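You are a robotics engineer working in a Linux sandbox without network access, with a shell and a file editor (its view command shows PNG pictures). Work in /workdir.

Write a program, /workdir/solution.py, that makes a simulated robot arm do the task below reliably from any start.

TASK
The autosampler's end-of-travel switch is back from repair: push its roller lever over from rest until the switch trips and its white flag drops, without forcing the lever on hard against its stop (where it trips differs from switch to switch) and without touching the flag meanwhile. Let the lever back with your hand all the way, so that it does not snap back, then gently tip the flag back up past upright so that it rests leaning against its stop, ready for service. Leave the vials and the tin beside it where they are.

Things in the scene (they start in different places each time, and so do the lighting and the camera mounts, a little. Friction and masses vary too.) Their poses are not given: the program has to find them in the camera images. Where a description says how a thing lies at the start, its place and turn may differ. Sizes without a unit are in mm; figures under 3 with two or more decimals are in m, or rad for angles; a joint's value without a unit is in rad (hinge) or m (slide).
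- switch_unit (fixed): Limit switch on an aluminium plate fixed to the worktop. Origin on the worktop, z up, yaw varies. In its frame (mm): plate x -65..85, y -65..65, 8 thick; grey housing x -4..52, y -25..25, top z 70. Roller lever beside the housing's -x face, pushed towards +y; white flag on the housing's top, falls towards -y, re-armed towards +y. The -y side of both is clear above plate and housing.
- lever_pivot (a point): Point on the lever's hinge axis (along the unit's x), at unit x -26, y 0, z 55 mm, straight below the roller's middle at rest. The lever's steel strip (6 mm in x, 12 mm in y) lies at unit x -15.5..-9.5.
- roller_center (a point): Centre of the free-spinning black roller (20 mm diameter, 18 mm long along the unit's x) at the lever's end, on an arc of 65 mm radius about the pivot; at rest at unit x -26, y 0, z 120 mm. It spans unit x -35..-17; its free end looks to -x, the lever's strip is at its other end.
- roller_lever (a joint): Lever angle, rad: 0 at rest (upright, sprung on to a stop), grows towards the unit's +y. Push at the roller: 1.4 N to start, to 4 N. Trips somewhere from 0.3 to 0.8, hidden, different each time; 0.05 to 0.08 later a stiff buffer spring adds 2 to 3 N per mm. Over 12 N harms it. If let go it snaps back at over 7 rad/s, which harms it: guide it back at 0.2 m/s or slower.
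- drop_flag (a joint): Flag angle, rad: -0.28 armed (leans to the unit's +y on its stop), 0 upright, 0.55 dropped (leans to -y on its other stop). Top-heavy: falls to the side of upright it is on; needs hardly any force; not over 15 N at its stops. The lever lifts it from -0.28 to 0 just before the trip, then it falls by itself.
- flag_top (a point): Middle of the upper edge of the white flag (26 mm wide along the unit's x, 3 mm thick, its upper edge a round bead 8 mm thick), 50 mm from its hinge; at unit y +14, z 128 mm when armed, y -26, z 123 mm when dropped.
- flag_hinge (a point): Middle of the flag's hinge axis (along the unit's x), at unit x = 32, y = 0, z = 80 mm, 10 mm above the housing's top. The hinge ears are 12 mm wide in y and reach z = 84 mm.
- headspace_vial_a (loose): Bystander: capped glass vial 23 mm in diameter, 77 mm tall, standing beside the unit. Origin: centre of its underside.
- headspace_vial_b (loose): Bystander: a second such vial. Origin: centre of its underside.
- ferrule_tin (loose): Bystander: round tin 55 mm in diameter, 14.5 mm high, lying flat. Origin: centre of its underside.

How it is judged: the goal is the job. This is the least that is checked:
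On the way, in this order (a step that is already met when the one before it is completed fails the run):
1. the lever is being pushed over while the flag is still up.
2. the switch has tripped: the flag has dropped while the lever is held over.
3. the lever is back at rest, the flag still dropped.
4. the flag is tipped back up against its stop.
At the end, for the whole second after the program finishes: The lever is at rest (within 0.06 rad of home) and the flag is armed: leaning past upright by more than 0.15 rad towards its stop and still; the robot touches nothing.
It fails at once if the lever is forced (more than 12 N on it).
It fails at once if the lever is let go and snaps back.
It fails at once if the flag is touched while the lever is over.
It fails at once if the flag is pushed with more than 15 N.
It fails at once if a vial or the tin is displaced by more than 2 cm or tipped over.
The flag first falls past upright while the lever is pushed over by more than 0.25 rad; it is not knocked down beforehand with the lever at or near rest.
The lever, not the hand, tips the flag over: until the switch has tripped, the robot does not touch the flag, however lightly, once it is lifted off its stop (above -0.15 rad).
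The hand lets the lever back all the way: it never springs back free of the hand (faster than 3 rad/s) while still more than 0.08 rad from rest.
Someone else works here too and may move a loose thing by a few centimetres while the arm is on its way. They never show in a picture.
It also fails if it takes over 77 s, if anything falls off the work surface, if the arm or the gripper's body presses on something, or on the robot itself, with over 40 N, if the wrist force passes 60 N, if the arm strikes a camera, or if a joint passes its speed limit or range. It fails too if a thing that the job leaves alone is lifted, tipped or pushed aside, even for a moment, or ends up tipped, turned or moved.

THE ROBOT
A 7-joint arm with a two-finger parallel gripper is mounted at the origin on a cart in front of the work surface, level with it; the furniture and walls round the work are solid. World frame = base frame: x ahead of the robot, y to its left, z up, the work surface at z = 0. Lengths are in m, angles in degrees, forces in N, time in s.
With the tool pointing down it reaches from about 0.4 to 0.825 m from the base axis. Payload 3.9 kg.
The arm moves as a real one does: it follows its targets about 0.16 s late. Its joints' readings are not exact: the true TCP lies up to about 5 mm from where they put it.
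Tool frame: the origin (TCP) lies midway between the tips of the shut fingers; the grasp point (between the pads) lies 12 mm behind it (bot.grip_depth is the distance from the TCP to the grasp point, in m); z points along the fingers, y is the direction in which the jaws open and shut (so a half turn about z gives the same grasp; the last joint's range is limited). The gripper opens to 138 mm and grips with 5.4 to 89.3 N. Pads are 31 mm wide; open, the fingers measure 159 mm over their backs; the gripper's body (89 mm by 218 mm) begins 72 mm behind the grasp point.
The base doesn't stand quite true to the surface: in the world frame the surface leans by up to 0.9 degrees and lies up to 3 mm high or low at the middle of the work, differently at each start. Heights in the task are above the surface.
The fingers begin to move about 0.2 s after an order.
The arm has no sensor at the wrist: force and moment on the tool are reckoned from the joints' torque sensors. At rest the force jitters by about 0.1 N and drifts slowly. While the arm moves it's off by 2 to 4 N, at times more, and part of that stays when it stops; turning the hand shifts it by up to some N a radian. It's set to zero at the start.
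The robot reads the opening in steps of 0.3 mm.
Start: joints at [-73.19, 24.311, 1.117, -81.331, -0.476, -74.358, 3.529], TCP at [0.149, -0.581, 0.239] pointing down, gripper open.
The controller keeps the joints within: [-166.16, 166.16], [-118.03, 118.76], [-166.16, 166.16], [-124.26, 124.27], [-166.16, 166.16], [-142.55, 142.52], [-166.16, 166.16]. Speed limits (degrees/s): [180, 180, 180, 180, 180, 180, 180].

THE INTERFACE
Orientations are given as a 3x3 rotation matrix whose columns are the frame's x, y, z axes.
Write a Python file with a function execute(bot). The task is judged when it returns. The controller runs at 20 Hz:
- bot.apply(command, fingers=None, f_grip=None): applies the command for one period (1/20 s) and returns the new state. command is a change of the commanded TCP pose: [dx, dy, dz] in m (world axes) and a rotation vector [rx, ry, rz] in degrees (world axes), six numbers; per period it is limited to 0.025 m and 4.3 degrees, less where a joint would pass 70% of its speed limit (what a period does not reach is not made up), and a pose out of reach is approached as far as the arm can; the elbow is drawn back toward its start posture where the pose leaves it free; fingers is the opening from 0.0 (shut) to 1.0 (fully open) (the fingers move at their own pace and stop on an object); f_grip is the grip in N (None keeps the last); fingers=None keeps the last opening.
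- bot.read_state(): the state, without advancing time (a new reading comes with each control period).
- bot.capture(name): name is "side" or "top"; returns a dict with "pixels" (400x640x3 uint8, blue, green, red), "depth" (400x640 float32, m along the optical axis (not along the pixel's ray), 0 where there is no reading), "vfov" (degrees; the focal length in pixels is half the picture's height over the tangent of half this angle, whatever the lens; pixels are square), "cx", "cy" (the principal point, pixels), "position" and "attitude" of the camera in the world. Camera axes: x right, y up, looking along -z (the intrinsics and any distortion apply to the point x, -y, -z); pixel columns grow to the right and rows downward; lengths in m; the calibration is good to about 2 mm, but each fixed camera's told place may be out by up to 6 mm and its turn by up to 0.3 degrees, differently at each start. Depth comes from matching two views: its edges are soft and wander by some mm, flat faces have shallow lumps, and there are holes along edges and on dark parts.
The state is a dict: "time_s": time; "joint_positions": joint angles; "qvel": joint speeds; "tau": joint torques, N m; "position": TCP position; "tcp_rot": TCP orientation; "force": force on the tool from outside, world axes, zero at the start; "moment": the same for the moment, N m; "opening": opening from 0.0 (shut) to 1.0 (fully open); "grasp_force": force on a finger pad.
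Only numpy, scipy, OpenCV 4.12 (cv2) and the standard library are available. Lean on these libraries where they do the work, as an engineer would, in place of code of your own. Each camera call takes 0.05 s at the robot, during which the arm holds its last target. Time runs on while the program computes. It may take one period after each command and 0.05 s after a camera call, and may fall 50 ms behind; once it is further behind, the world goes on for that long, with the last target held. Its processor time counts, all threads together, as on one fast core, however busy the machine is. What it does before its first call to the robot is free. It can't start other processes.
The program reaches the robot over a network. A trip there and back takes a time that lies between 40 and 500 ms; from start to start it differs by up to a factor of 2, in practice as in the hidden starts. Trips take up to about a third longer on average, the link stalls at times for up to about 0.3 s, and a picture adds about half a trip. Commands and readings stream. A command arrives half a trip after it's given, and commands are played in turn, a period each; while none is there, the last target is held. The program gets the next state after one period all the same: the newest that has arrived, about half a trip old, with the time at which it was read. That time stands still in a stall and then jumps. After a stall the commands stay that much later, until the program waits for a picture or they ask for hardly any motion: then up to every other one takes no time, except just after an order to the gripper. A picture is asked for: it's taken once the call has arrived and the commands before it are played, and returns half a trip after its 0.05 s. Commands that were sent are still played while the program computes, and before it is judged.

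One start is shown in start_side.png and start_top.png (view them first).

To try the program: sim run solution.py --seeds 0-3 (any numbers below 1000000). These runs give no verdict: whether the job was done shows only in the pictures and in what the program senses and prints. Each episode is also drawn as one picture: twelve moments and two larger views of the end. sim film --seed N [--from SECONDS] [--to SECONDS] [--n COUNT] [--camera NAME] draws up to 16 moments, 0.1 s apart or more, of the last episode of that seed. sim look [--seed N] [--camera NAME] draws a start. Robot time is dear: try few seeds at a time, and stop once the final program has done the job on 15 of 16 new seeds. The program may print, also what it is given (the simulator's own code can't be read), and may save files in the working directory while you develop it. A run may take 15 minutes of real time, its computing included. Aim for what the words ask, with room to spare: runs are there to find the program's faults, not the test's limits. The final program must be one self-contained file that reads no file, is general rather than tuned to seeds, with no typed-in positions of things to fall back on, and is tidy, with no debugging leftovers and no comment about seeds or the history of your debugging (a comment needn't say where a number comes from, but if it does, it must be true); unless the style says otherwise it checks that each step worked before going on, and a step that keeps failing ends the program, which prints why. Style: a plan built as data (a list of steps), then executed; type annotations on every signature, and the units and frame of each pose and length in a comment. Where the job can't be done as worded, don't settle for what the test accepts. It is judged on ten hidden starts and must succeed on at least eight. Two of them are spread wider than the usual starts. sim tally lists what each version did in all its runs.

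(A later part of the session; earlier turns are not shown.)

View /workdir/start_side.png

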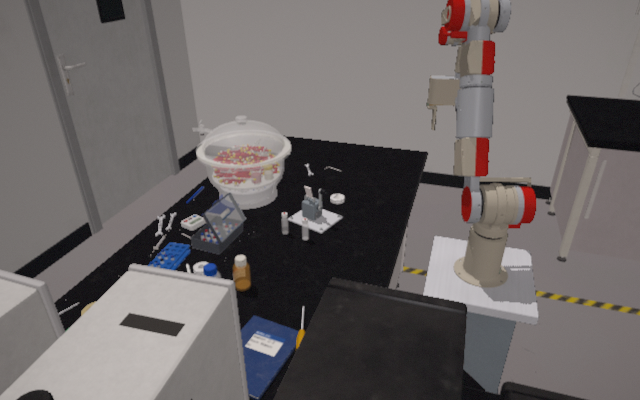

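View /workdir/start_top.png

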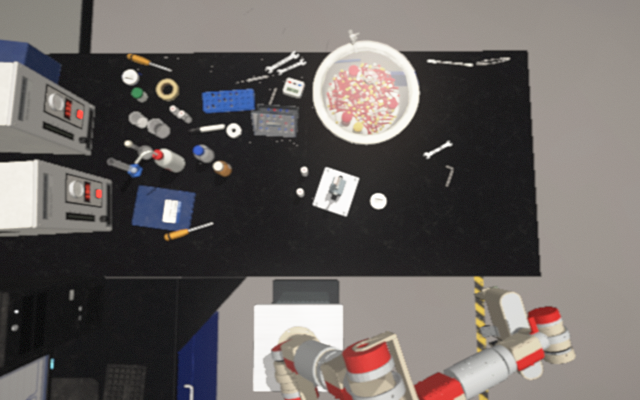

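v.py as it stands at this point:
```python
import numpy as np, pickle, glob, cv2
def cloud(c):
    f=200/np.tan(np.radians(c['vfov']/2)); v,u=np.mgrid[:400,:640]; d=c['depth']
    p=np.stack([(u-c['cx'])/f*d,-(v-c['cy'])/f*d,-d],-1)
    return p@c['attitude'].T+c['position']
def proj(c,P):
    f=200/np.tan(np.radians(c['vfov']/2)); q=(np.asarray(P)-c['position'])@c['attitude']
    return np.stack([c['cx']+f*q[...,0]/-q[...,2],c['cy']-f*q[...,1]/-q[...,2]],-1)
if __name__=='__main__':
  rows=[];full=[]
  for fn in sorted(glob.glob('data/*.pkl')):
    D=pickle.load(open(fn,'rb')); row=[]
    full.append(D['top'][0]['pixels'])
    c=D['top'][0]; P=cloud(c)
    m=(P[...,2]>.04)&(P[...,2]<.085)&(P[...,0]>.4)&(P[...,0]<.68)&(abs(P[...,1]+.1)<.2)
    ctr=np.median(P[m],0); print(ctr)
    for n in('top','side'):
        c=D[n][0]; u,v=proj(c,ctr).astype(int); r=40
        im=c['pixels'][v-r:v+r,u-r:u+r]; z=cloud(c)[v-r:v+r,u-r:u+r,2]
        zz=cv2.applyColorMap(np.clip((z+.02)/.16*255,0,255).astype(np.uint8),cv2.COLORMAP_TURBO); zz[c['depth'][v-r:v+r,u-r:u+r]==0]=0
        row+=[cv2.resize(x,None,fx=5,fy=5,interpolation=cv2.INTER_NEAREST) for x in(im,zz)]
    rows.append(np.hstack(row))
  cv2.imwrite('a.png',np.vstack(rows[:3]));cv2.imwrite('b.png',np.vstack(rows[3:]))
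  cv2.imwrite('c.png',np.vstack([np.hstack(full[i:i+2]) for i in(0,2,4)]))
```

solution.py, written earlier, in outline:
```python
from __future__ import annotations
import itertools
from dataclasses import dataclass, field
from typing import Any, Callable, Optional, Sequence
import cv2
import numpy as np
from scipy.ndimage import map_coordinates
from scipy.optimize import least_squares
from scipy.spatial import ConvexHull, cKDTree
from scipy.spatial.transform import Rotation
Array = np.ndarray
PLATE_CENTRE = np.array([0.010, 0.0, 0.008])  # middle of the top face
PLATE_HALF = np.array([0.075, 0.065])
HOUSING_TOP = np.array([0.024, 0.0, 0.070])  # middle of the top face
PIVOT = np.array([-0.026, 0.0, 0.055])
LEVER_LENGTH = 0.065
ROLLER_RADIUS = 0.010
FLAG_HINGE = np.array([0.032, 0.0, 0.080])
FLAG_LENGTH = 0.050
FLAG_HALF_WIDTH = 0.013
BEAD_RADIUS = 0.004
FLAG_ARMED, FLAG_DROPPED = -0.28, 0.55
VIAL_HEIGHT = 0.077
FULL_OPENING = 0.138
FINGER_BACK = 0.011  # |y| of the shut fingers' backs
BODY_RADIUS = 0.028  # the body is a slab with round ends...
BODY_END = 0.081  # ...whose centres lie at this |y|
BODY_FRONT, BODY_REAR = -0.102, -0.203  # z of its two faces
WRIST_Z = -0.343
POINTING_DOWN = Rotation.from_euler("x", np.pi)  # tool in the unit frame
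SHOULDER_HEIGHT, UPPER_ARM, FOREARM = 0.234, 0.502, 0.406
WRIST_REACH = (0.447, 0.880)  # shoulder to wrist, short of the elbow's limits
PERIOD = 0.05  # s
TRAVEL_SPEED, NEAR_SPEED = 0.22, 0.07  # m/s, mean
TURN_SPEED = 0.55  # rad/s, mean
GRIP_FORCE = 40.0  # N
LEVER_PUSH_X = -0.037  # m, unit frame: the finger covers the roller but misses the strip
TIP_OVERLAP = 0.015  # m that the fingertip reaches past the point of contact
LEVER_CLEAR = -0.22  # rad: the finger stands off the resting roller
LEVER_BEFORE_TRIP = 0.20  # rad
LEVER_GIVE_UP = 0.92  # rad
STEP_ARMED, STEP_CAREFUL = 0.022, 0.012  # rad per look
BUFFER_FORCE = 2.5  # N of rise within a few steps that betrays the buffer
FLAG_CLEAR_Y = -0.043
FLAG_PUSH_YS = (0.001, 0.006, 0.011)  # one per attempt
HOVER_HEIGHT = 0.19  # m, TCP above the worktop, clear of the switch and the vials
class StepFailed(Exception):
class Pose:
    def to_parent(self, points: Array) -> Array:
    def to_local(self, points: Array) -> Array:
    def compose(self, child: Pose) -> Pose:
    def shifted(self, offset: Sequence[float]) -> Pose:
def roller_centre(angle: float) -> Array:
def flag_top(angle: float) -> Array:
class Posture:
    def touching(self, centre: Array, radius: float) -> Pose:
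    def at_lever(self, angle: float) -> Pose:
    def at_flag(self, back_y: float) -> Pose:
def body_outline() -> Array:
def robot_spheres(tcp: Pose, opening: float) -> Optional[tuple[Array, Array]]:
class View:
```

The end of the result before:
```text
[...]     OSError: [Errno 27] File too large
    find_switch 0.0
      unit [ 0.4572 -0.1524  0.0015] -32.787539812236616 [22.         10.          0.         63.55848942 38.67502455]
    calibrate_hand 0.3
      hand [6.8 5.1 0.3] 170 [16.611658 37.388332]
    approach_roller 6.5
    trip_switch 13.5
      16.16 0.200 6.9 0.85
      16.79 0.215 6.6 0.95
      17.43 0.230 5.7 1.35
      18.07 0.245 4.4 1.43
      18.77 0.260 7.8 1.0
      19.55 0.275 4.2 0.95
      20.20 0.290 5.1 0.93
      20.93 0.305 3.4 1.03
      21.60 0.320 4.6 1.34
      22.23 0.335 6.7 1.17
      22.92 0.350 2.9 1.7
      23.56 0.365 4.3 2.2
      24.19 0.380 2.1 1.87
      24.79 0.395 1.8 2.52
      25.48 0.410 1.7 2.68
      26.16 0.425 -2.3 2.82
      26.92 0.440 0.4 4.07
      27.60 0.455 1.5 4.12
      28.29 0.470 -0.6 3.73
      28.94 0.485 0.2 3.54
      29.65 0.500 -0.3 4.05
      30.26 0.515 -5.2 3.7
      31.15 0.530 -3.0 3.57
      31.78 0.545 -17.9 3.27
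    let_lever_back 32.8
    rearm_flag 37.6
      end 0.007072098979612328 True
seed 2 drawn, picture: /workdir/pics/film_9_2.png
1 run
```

```bash
cd /workdir; rm rec/*; python3 - <<'E'
s=open('wrap.txt').read()
s=s.replace("c=bot.capture(n); s.caps.append((n,c,","c=bot.capture(n); s.caps.append((n,crop(c,s),")
s=s.replace("    class Rec:","""    def crop(c,s):
        u=getattr(s.job,'unit_seen',None)
        if u is None or not hasattr(s.job,'unit'): return c
        a,b=View(c).project(u.position+[0,0,.1]).astype(int)-50
        return dict(c,pixels=c['pixels'][b:b+100,a:a+100].copy(),depth=c['depth'][b:b+100,a:a+100].copy(),at=(a,b))
    class Rec:""")
open('wrap.txt','w').write(s)
E
cat solution.py wrap.txt > dev.py; sim run dev.py --seeds 3,0 || true
```

View /workdir/pics/film_9_2.png

```text
seed 3: ran (68.56 s, 0.22 s of it while the program computed)
  peaks (forces smoothed over 0.04 s; joint_speed as a share of its limit): {'wrist_N': 6.36, 'joint_speed': 0.36}
  printed:
    find_switch 0.0
      unit [ 0.4546 -0.2633  0.001 ] 13.534346730691672 [16.         10.          1.         91.93875371 37.00991619]
    calibrate_hand 0.2
      hand [ 1.8 -4.   5.1] 176 [21.259123 40.740883]
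    approach_roller 6.7
    trip_switch 14.7
      17.18 0.200 5.9 2.6
      17.71 0.215 8.0 2.39
      18.31 0.230 5.1 3.19
      18.93 0.245 4.2 3.02
      19.50 0.260 5.2 3.31
      20.10 0.275 0.2 2.95
      20.71 0.290 4.1 2.88
      21.28 0.305 5.3 3.22
      21.86 0.320 9.1 3.25
      22.45 0.335 5.4 2.96
      23.06 0.350 4.2 3.04
      23.62 0.365 3.0 2.86
      24.19 0.380 1.2 2.6
      24.79 0.395 2.4 2.66
      25.38 0.410 1.1 2.62
      25.96 0.425 3.2 2.81
      26.52 0.440 5.0 2.45
      27.08 0.455 -0.8 2.55
      27.64 0.470 5.8 2.56
      28.23 0.485 2.1 3.03
      28.79 0.500 None 2.91
      29.38 0.515 0.2 2.59
      29.95 0.530 -4.7 2.76
      30.49 0.545 -2.0 3.28
      31.07 0.560 -1.5 3.35
      31.62 0.575 -3.3 3.37
      32.21 0.590 -3.8 3.01
      32.77 0.605 -2.1 3.36
      33.34 0.620 -4.3 3.26
      33.92 0.635 -4.0 3.27
      34.54 0.650 -5.4 2.88
      35.12 0.665 -4.5 3.23
      35.70 0.680 -7.4 3.71
      36.26 0.695 -16.9 3.78
    let_lever_back 37.2
    rearm_flag 42.4
      end 0.008465514799536245 True
    rec 365341
seed 0: ran (62.27 s, 0.24 s of it while the program computed)
  peaks (forces smoothed over 0.04 s; joint_speed as a share of its limit): {'wrist_N': 3.89, 'joint_speed': 0.27}
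  printed:
    find_switch 0.0
      unit [ 0.5431 -0.2407  0.0071] -61.95229799574536 [22.         15.          0.         61.77277362 33.66979436]
    calibrate_hand 0.3
      hand [1.9 1.  5.1] 198 [31.267311 60.732693]
    approach_roller 6.9
    trip_switch 13.6
      16.15 0.200 3.7 3.57
      16.95 0.215 7.1 3.34
      17.68 0.230 2.4 3.84
      18.35 0.245 5.3 3.81
      19.02 0.260 5.4 4.02
      19.72 0.275 0.1 3.8
      20.43 0.290 4.1 3.58
      21.10 0.305 4.1 3.87
      21.82 0.320 0.4 3.46
      22.60 0.335 0.3 3.58
      23.31 0.350 -4.2 3.7
      23.94 0.365 None 3.62
      24.85 0.380 -4.1 4.11
      25.55 0.395 None 4.25
      26.31 0.410 -17.4 4.45
    let_lever_back 27.2
    rearm_flag 32.1
      end 0.0044817311759455395 True
    rec 385646
seed 0 drawn, picture: /workdir/pics/film_11_0.png
seed 3 drawn, picture: /workdir/pics/film_11_3.png
2 run
```

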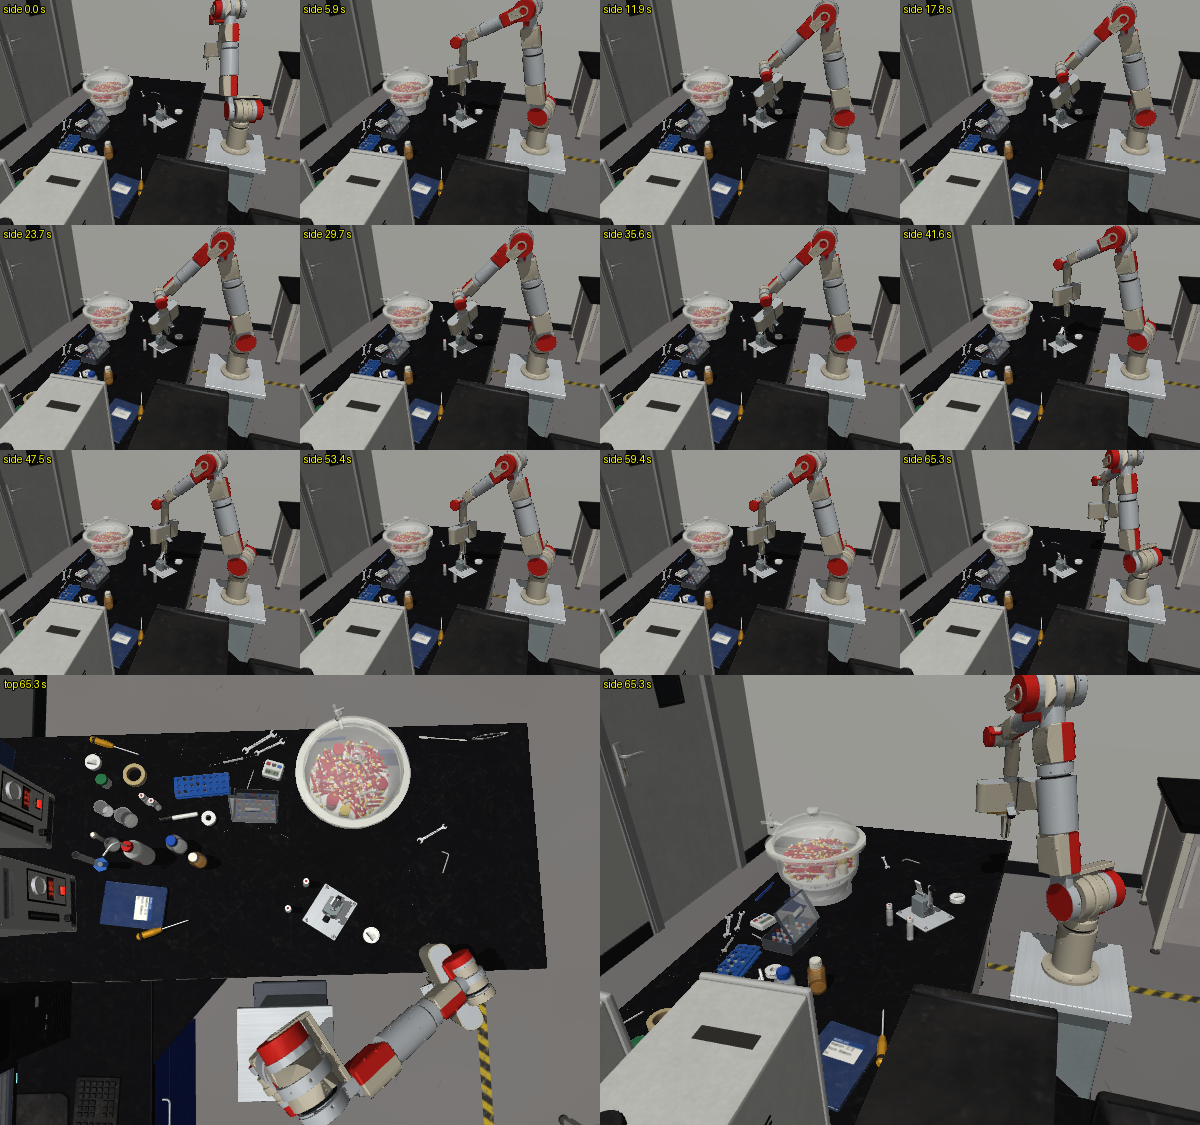

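```bash
cd /workdir; cat > rv.py <<'E'
import pickle,sys,numpy as np,cv2
from solution import *
def load(n):
    D=pickle.load(open('rec/%s.pkl'%n,'rb')); out=[]
    for nm,c,st,ang,k in D['caps']:
        if 'at' in c:
            a,b=c['at']; px=np.zeros((400,640,3),np.uint8); d=np.zeros((400,640),np.float32)
            px[b:b+100,a:a+100]=c['pixels']; d[b:b+100,a:a+100]=c['depth']; c=dict(c,pixels=px,depth=d)
        out.append((nm,c,st,ang,k))
    P=lambda p:p and Pose(p[0],Rotation.from_matrix(p[1]))
    return D,out,P(D['seen']),P(D['unit'])
def rect(c,u,img=None):
    x,y=np.mgrid[.075:-.075:-.0008,.06:-.06:-.0008]
    uv=View(c).project(u.to_parent(np.dstack([x,y,x*0+.125]))).astype(np.float32)
    return cv2.remap(c['pixels'] if img is None else img,uv[...,0],uv[...,1],cv2.INTER_CUBIC if img is None else cv2.INTER_NEAREST)
def height(c,u):
    from v import cloud
    z=cloud(c)[...,2]-u.position[2]; zz=cv2.applyColorMap(np.clip(z/.16*255,0,255).astype(np.uint8),cv2.COLORMAP_TURBO); zz[c['depth']==0]=0; return rect(c,u,zz)
def side(c,u):
    p=View(c).project(u.to_parent(np.array([.02,0,.11]))); return cv2.resize(cv2.getRectSubPix(c['pixels'],(30,38),tuple(p)),(150,188),interpolation=cv2.INTER_CUBIC)
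if __name__=='__main__':
  rows=[]
  for n in sys.argv[1:]:
    D,C,us,u=load(n); T=[c for c in C if c[0]=='top']; T=[T[0],T[2]]+T[-10:]
    def lab(im,t): cv2.putText(im,t,(2,12),0,.45,(0,0,255)); return im
    rows.append(np.hstack([lab(rect(c[1],us),'%.3f'%(c[3] or 0)) for c in T])); rows.append(np.hstack([height(c[1],us) for c in T]))
    S=[c for c in C if c[0]=='side']
    if S: S=S[:2]+S[-10:]; rows.append(np.hstack([lab(side(c[1],us),'%.1f'%(u.to_local(c[2]['position'])[1]*1e3+11)) for c in S]))
  cv2.imwrite('a.png',np.vstack(rows))
E
python3 rv.py 365341 385646
```

View /workdir/a.png

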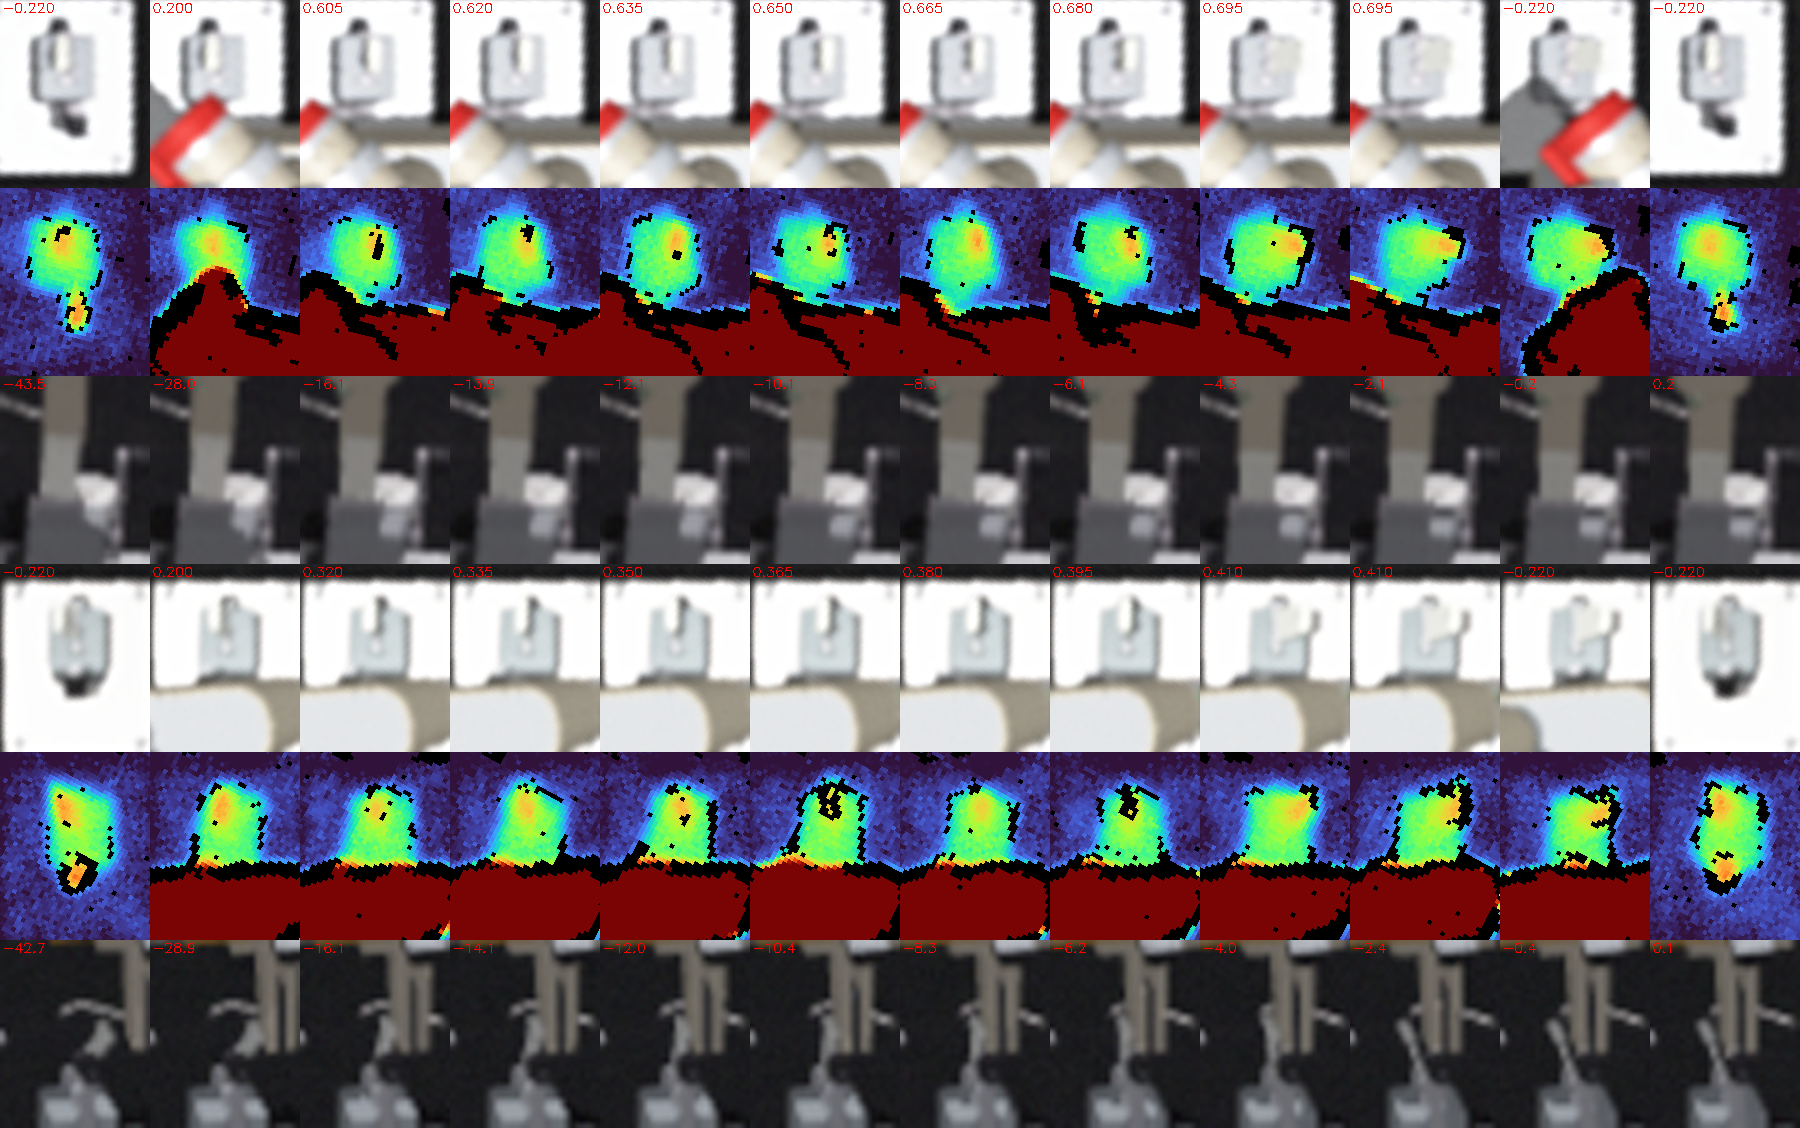

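```bash
cd /workdir; cat > ev.py <<'E'
from rv import *
np.set_printoptions(precision=1,suppress=True,linewidth=200)
def var(view,unit,z0,hw):
    x,y,z=unit.to_local(view.cloud(unit.to_parent(flag_top(0.15)),14)).T
    f=(abs(x-.032)<hw)&(abs(y)<.045)&(z>z0)&(z<.145)
    return np.average(y[f],weights=z[f]-z0)*1e3 if f.sum()>=8 else np.nan
for n in sys.argv[1:]:
    D,C,us,u=load(n); T=[c for c in C if c[0]=='top']; T=T[:1]+T[2:]
    for z0,hw in((.09,.016),(.08,.016),(.075,.016),(.08,.012)):
        print(z0,hw,np.array([var(View(c[1]),us,z0,hw) for c in T]))
    # true joint-5 point and elbow against the planner's model
    for c in T[1::8]:
        q=np.radians(c[2]['joint_positions']); r=np.eye(3); p=np.zeros(3); pts=[]
        for a,sg,o,qi in zip('zyzyzyz',[1,1,1,-1,1,-1,1],[(0,0,0),(0,.0656,.2339),(0,0,0),(0,-.057,.5019),(0,0,0),(0,0,.4061),(0,-.0414,0)],q):
            p=p+r@o; r=r@Rotation.from_euler(a,sg*qi).as_matrix(); pts.append(p)
        cs,_=robot_spheres(Pose(c[2]['position'],Rotation.from_matrix(c[2]['tcp_rot'])),0)
        W,E=cs[-9],cs[-1]; a=np.cross(W-E,c[2]['tcp_rot'][:,2]); a/=np.linalg.norm(a)
        print(np.degrees(q),(pts[3]-E)*1e3,(pts[5]-W-.041*a)*1e3)
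ims=[]
import glob
for fn in sorted(glob.glob('data/*.pkl')):
    c=pickle.load(open(fn,'rb'))['top'][0]; v=View(c); u=locate_unit(v); o=v.project(u.position).astype(int)-30
    im=cv2.resize(c['pixels'][o[1]:o[1]+60,o[0]:o[0]+60],None,fx=10,fy=10,interpolation=cv2.INTER_CUBIC)
    def poly(P): cv2.polylines(im,[((v.project(u.to_parent(np.array(P)))-o+.5)*10-.5).round().astype(np.int32)],True,(0,0,255))
    box=lambda x0,x1,y0,y1,z:[[x0/1e3,y0/1e3,z/1e3],[x1/1e3,y0/1e3,z/1e3],[x1/1e3,y1/1e3,z/1e3],[x0/1e3,y1/1e3,z/1e3]]
    poly(box(-65,85,-65,65,8));poly(box(-4,52,-25,25,70));poly(box(-35,-17,-10,10,120));poly(box(19,45,10,18,128)); ims.append(im)
cv2.imwrite('a.png',np.vstack([np.hstack(ims[:3]),np.hstack(ims[3:])]))
E
python3 ev.py 365341 385646
```

View /workdir/a.png

```text
0.09 0.016 [  6.3   5.9   8.    5.1   4.2   5.2   0.2   4.1   5.3   9.1   5.4   4.2   3.    1.2   2.4   1.1   3.2   5.   -0.8   5.8   2.1   nan   0.2  -4.7  -2.   -1.5  -3.3  -3.8  -2.1  -4.3  -4.   -5.4  -4.5
  -7.4 -16.9 -18.3 -19.5   8.5]
0.08 0.016 [  5.3   5.2   6.7   4.6   4.2   4.1  -1.1   3.3   4.9   8.1   4.9   2.8   3.    0.8   1.9   0.7   2.4   4.3  -1.6   5.1   0.7  -1.4  -0.5  -5.   -2.6  -2.1  -3.7  -4.7  -2.7  -4.9  -4.5  -5.6  -4.9
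  -7.5 -15.5 -16.4 -17.8   7.5]
0.075 0.016 [  4.7   4.5   5.8   4.1   3.8   3.3  -1.4   3.2   4.6   7.8   4.4   2.2   2.6   0.3   1.6   0.4   2.2   3.4  -2.2   4.2   0.7  -1.8  -0.7  -5.3  -3.1  -2.4  -4.3  -5.   -2.9  -5.   -4.6  -5.5  -5.
  -7.4 -14.4 -15.5 -16.8   6.9]
0.08 0.012 [  5.6   5.4   7.    4.7   4.5   4.2  -1.1   3.6   4.9   8.4   5.    3.    3.2   0.9   2.    0.8   2.7   4.5  -1.6   5.4   0.9  -1.3  -0.3  -5.   -2.6  -2.1  -3.8  -4.7  -2.7  -4.7  -4.5  -5.6  -4.9
  -7.4 -15.5 -16.4 -17.9   7.7]
[ -25.5   17.5   -8.4 -114.1   -1.9  -30.1  -46.6] [20.6 30.2 -1. ] [-0.5  0.8 -0.5]
[ -24.4   17.2   -9.  -115.    -2.   -29.6  -45.9] [20.8 31.1 -1.1] [-0.4  0.7 -0.4]
[ -23.3   17.    -9.5 -115.9   -2.2  -29.   -45. ] [21.  31.9 -1.1] [-0.3  0.6 -0.4]
[ -22.2   16.9   -9.9 -116.8   -2.5  -28.2  -44.2] [21.2 32.9 -1.2] [-0.2  0.6 -0.3]
[ -21.2   16.9  -10.4 -117.7   -2.6  -27.3  -43.4] [21.5 34.  -1.3] [-0.   0.5 -0.3]
0.09 0.016 [  8.4   3.7   7.1   2.4   5.3   5.4   0.1   4.1   4.1   0.4   0.3  -4.2   nan  -4.1   nan -17.4 -20.6 -17.5   4.5]
0.08 0.016 [  7.3   3.4   6.4   1.6   4.8   4.9  -0.3   3.7   3.7   0.1   0.4  -3.7  -3.8  -3.6  -4.2 -14.9 -17.5 -14.8   3.6]
0.075 0.016 [  6.6   3.2   5.6   1.2   4.5   4.6  -0.2   3.3   3.2   0.1   0.1  -3.5  -4.3  -3.3  -3.9 -13.4 -15.8 -12.9   3. ]
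0.08 0.012 [  7.3   3.5   6.5   1.8   4.9   4.8  -0.2   3.8   3.6   0.2   0.3  -3.7  -3.7  -3.7  -4.  -15.  -17.5 -14.8   3.4]
[  1.4  33.   -9.4 -96.  -22.3 -62.3  64.4] [ 6.5 51.5 -2.8] [ 0.5  0.4 -0.4]
[  1.8  33.8  -9.7 -95.  -22.  -62.7  64.5] [ 6.5 52.8 -3. ] [ 0.7  0.4 -0.5]
[  1.2  31.4 -11.2 -99.4 -22.5 -60.   63.4] [ 9.1 55.8 -3.4] [ 1.   0.4 -0.5]
```

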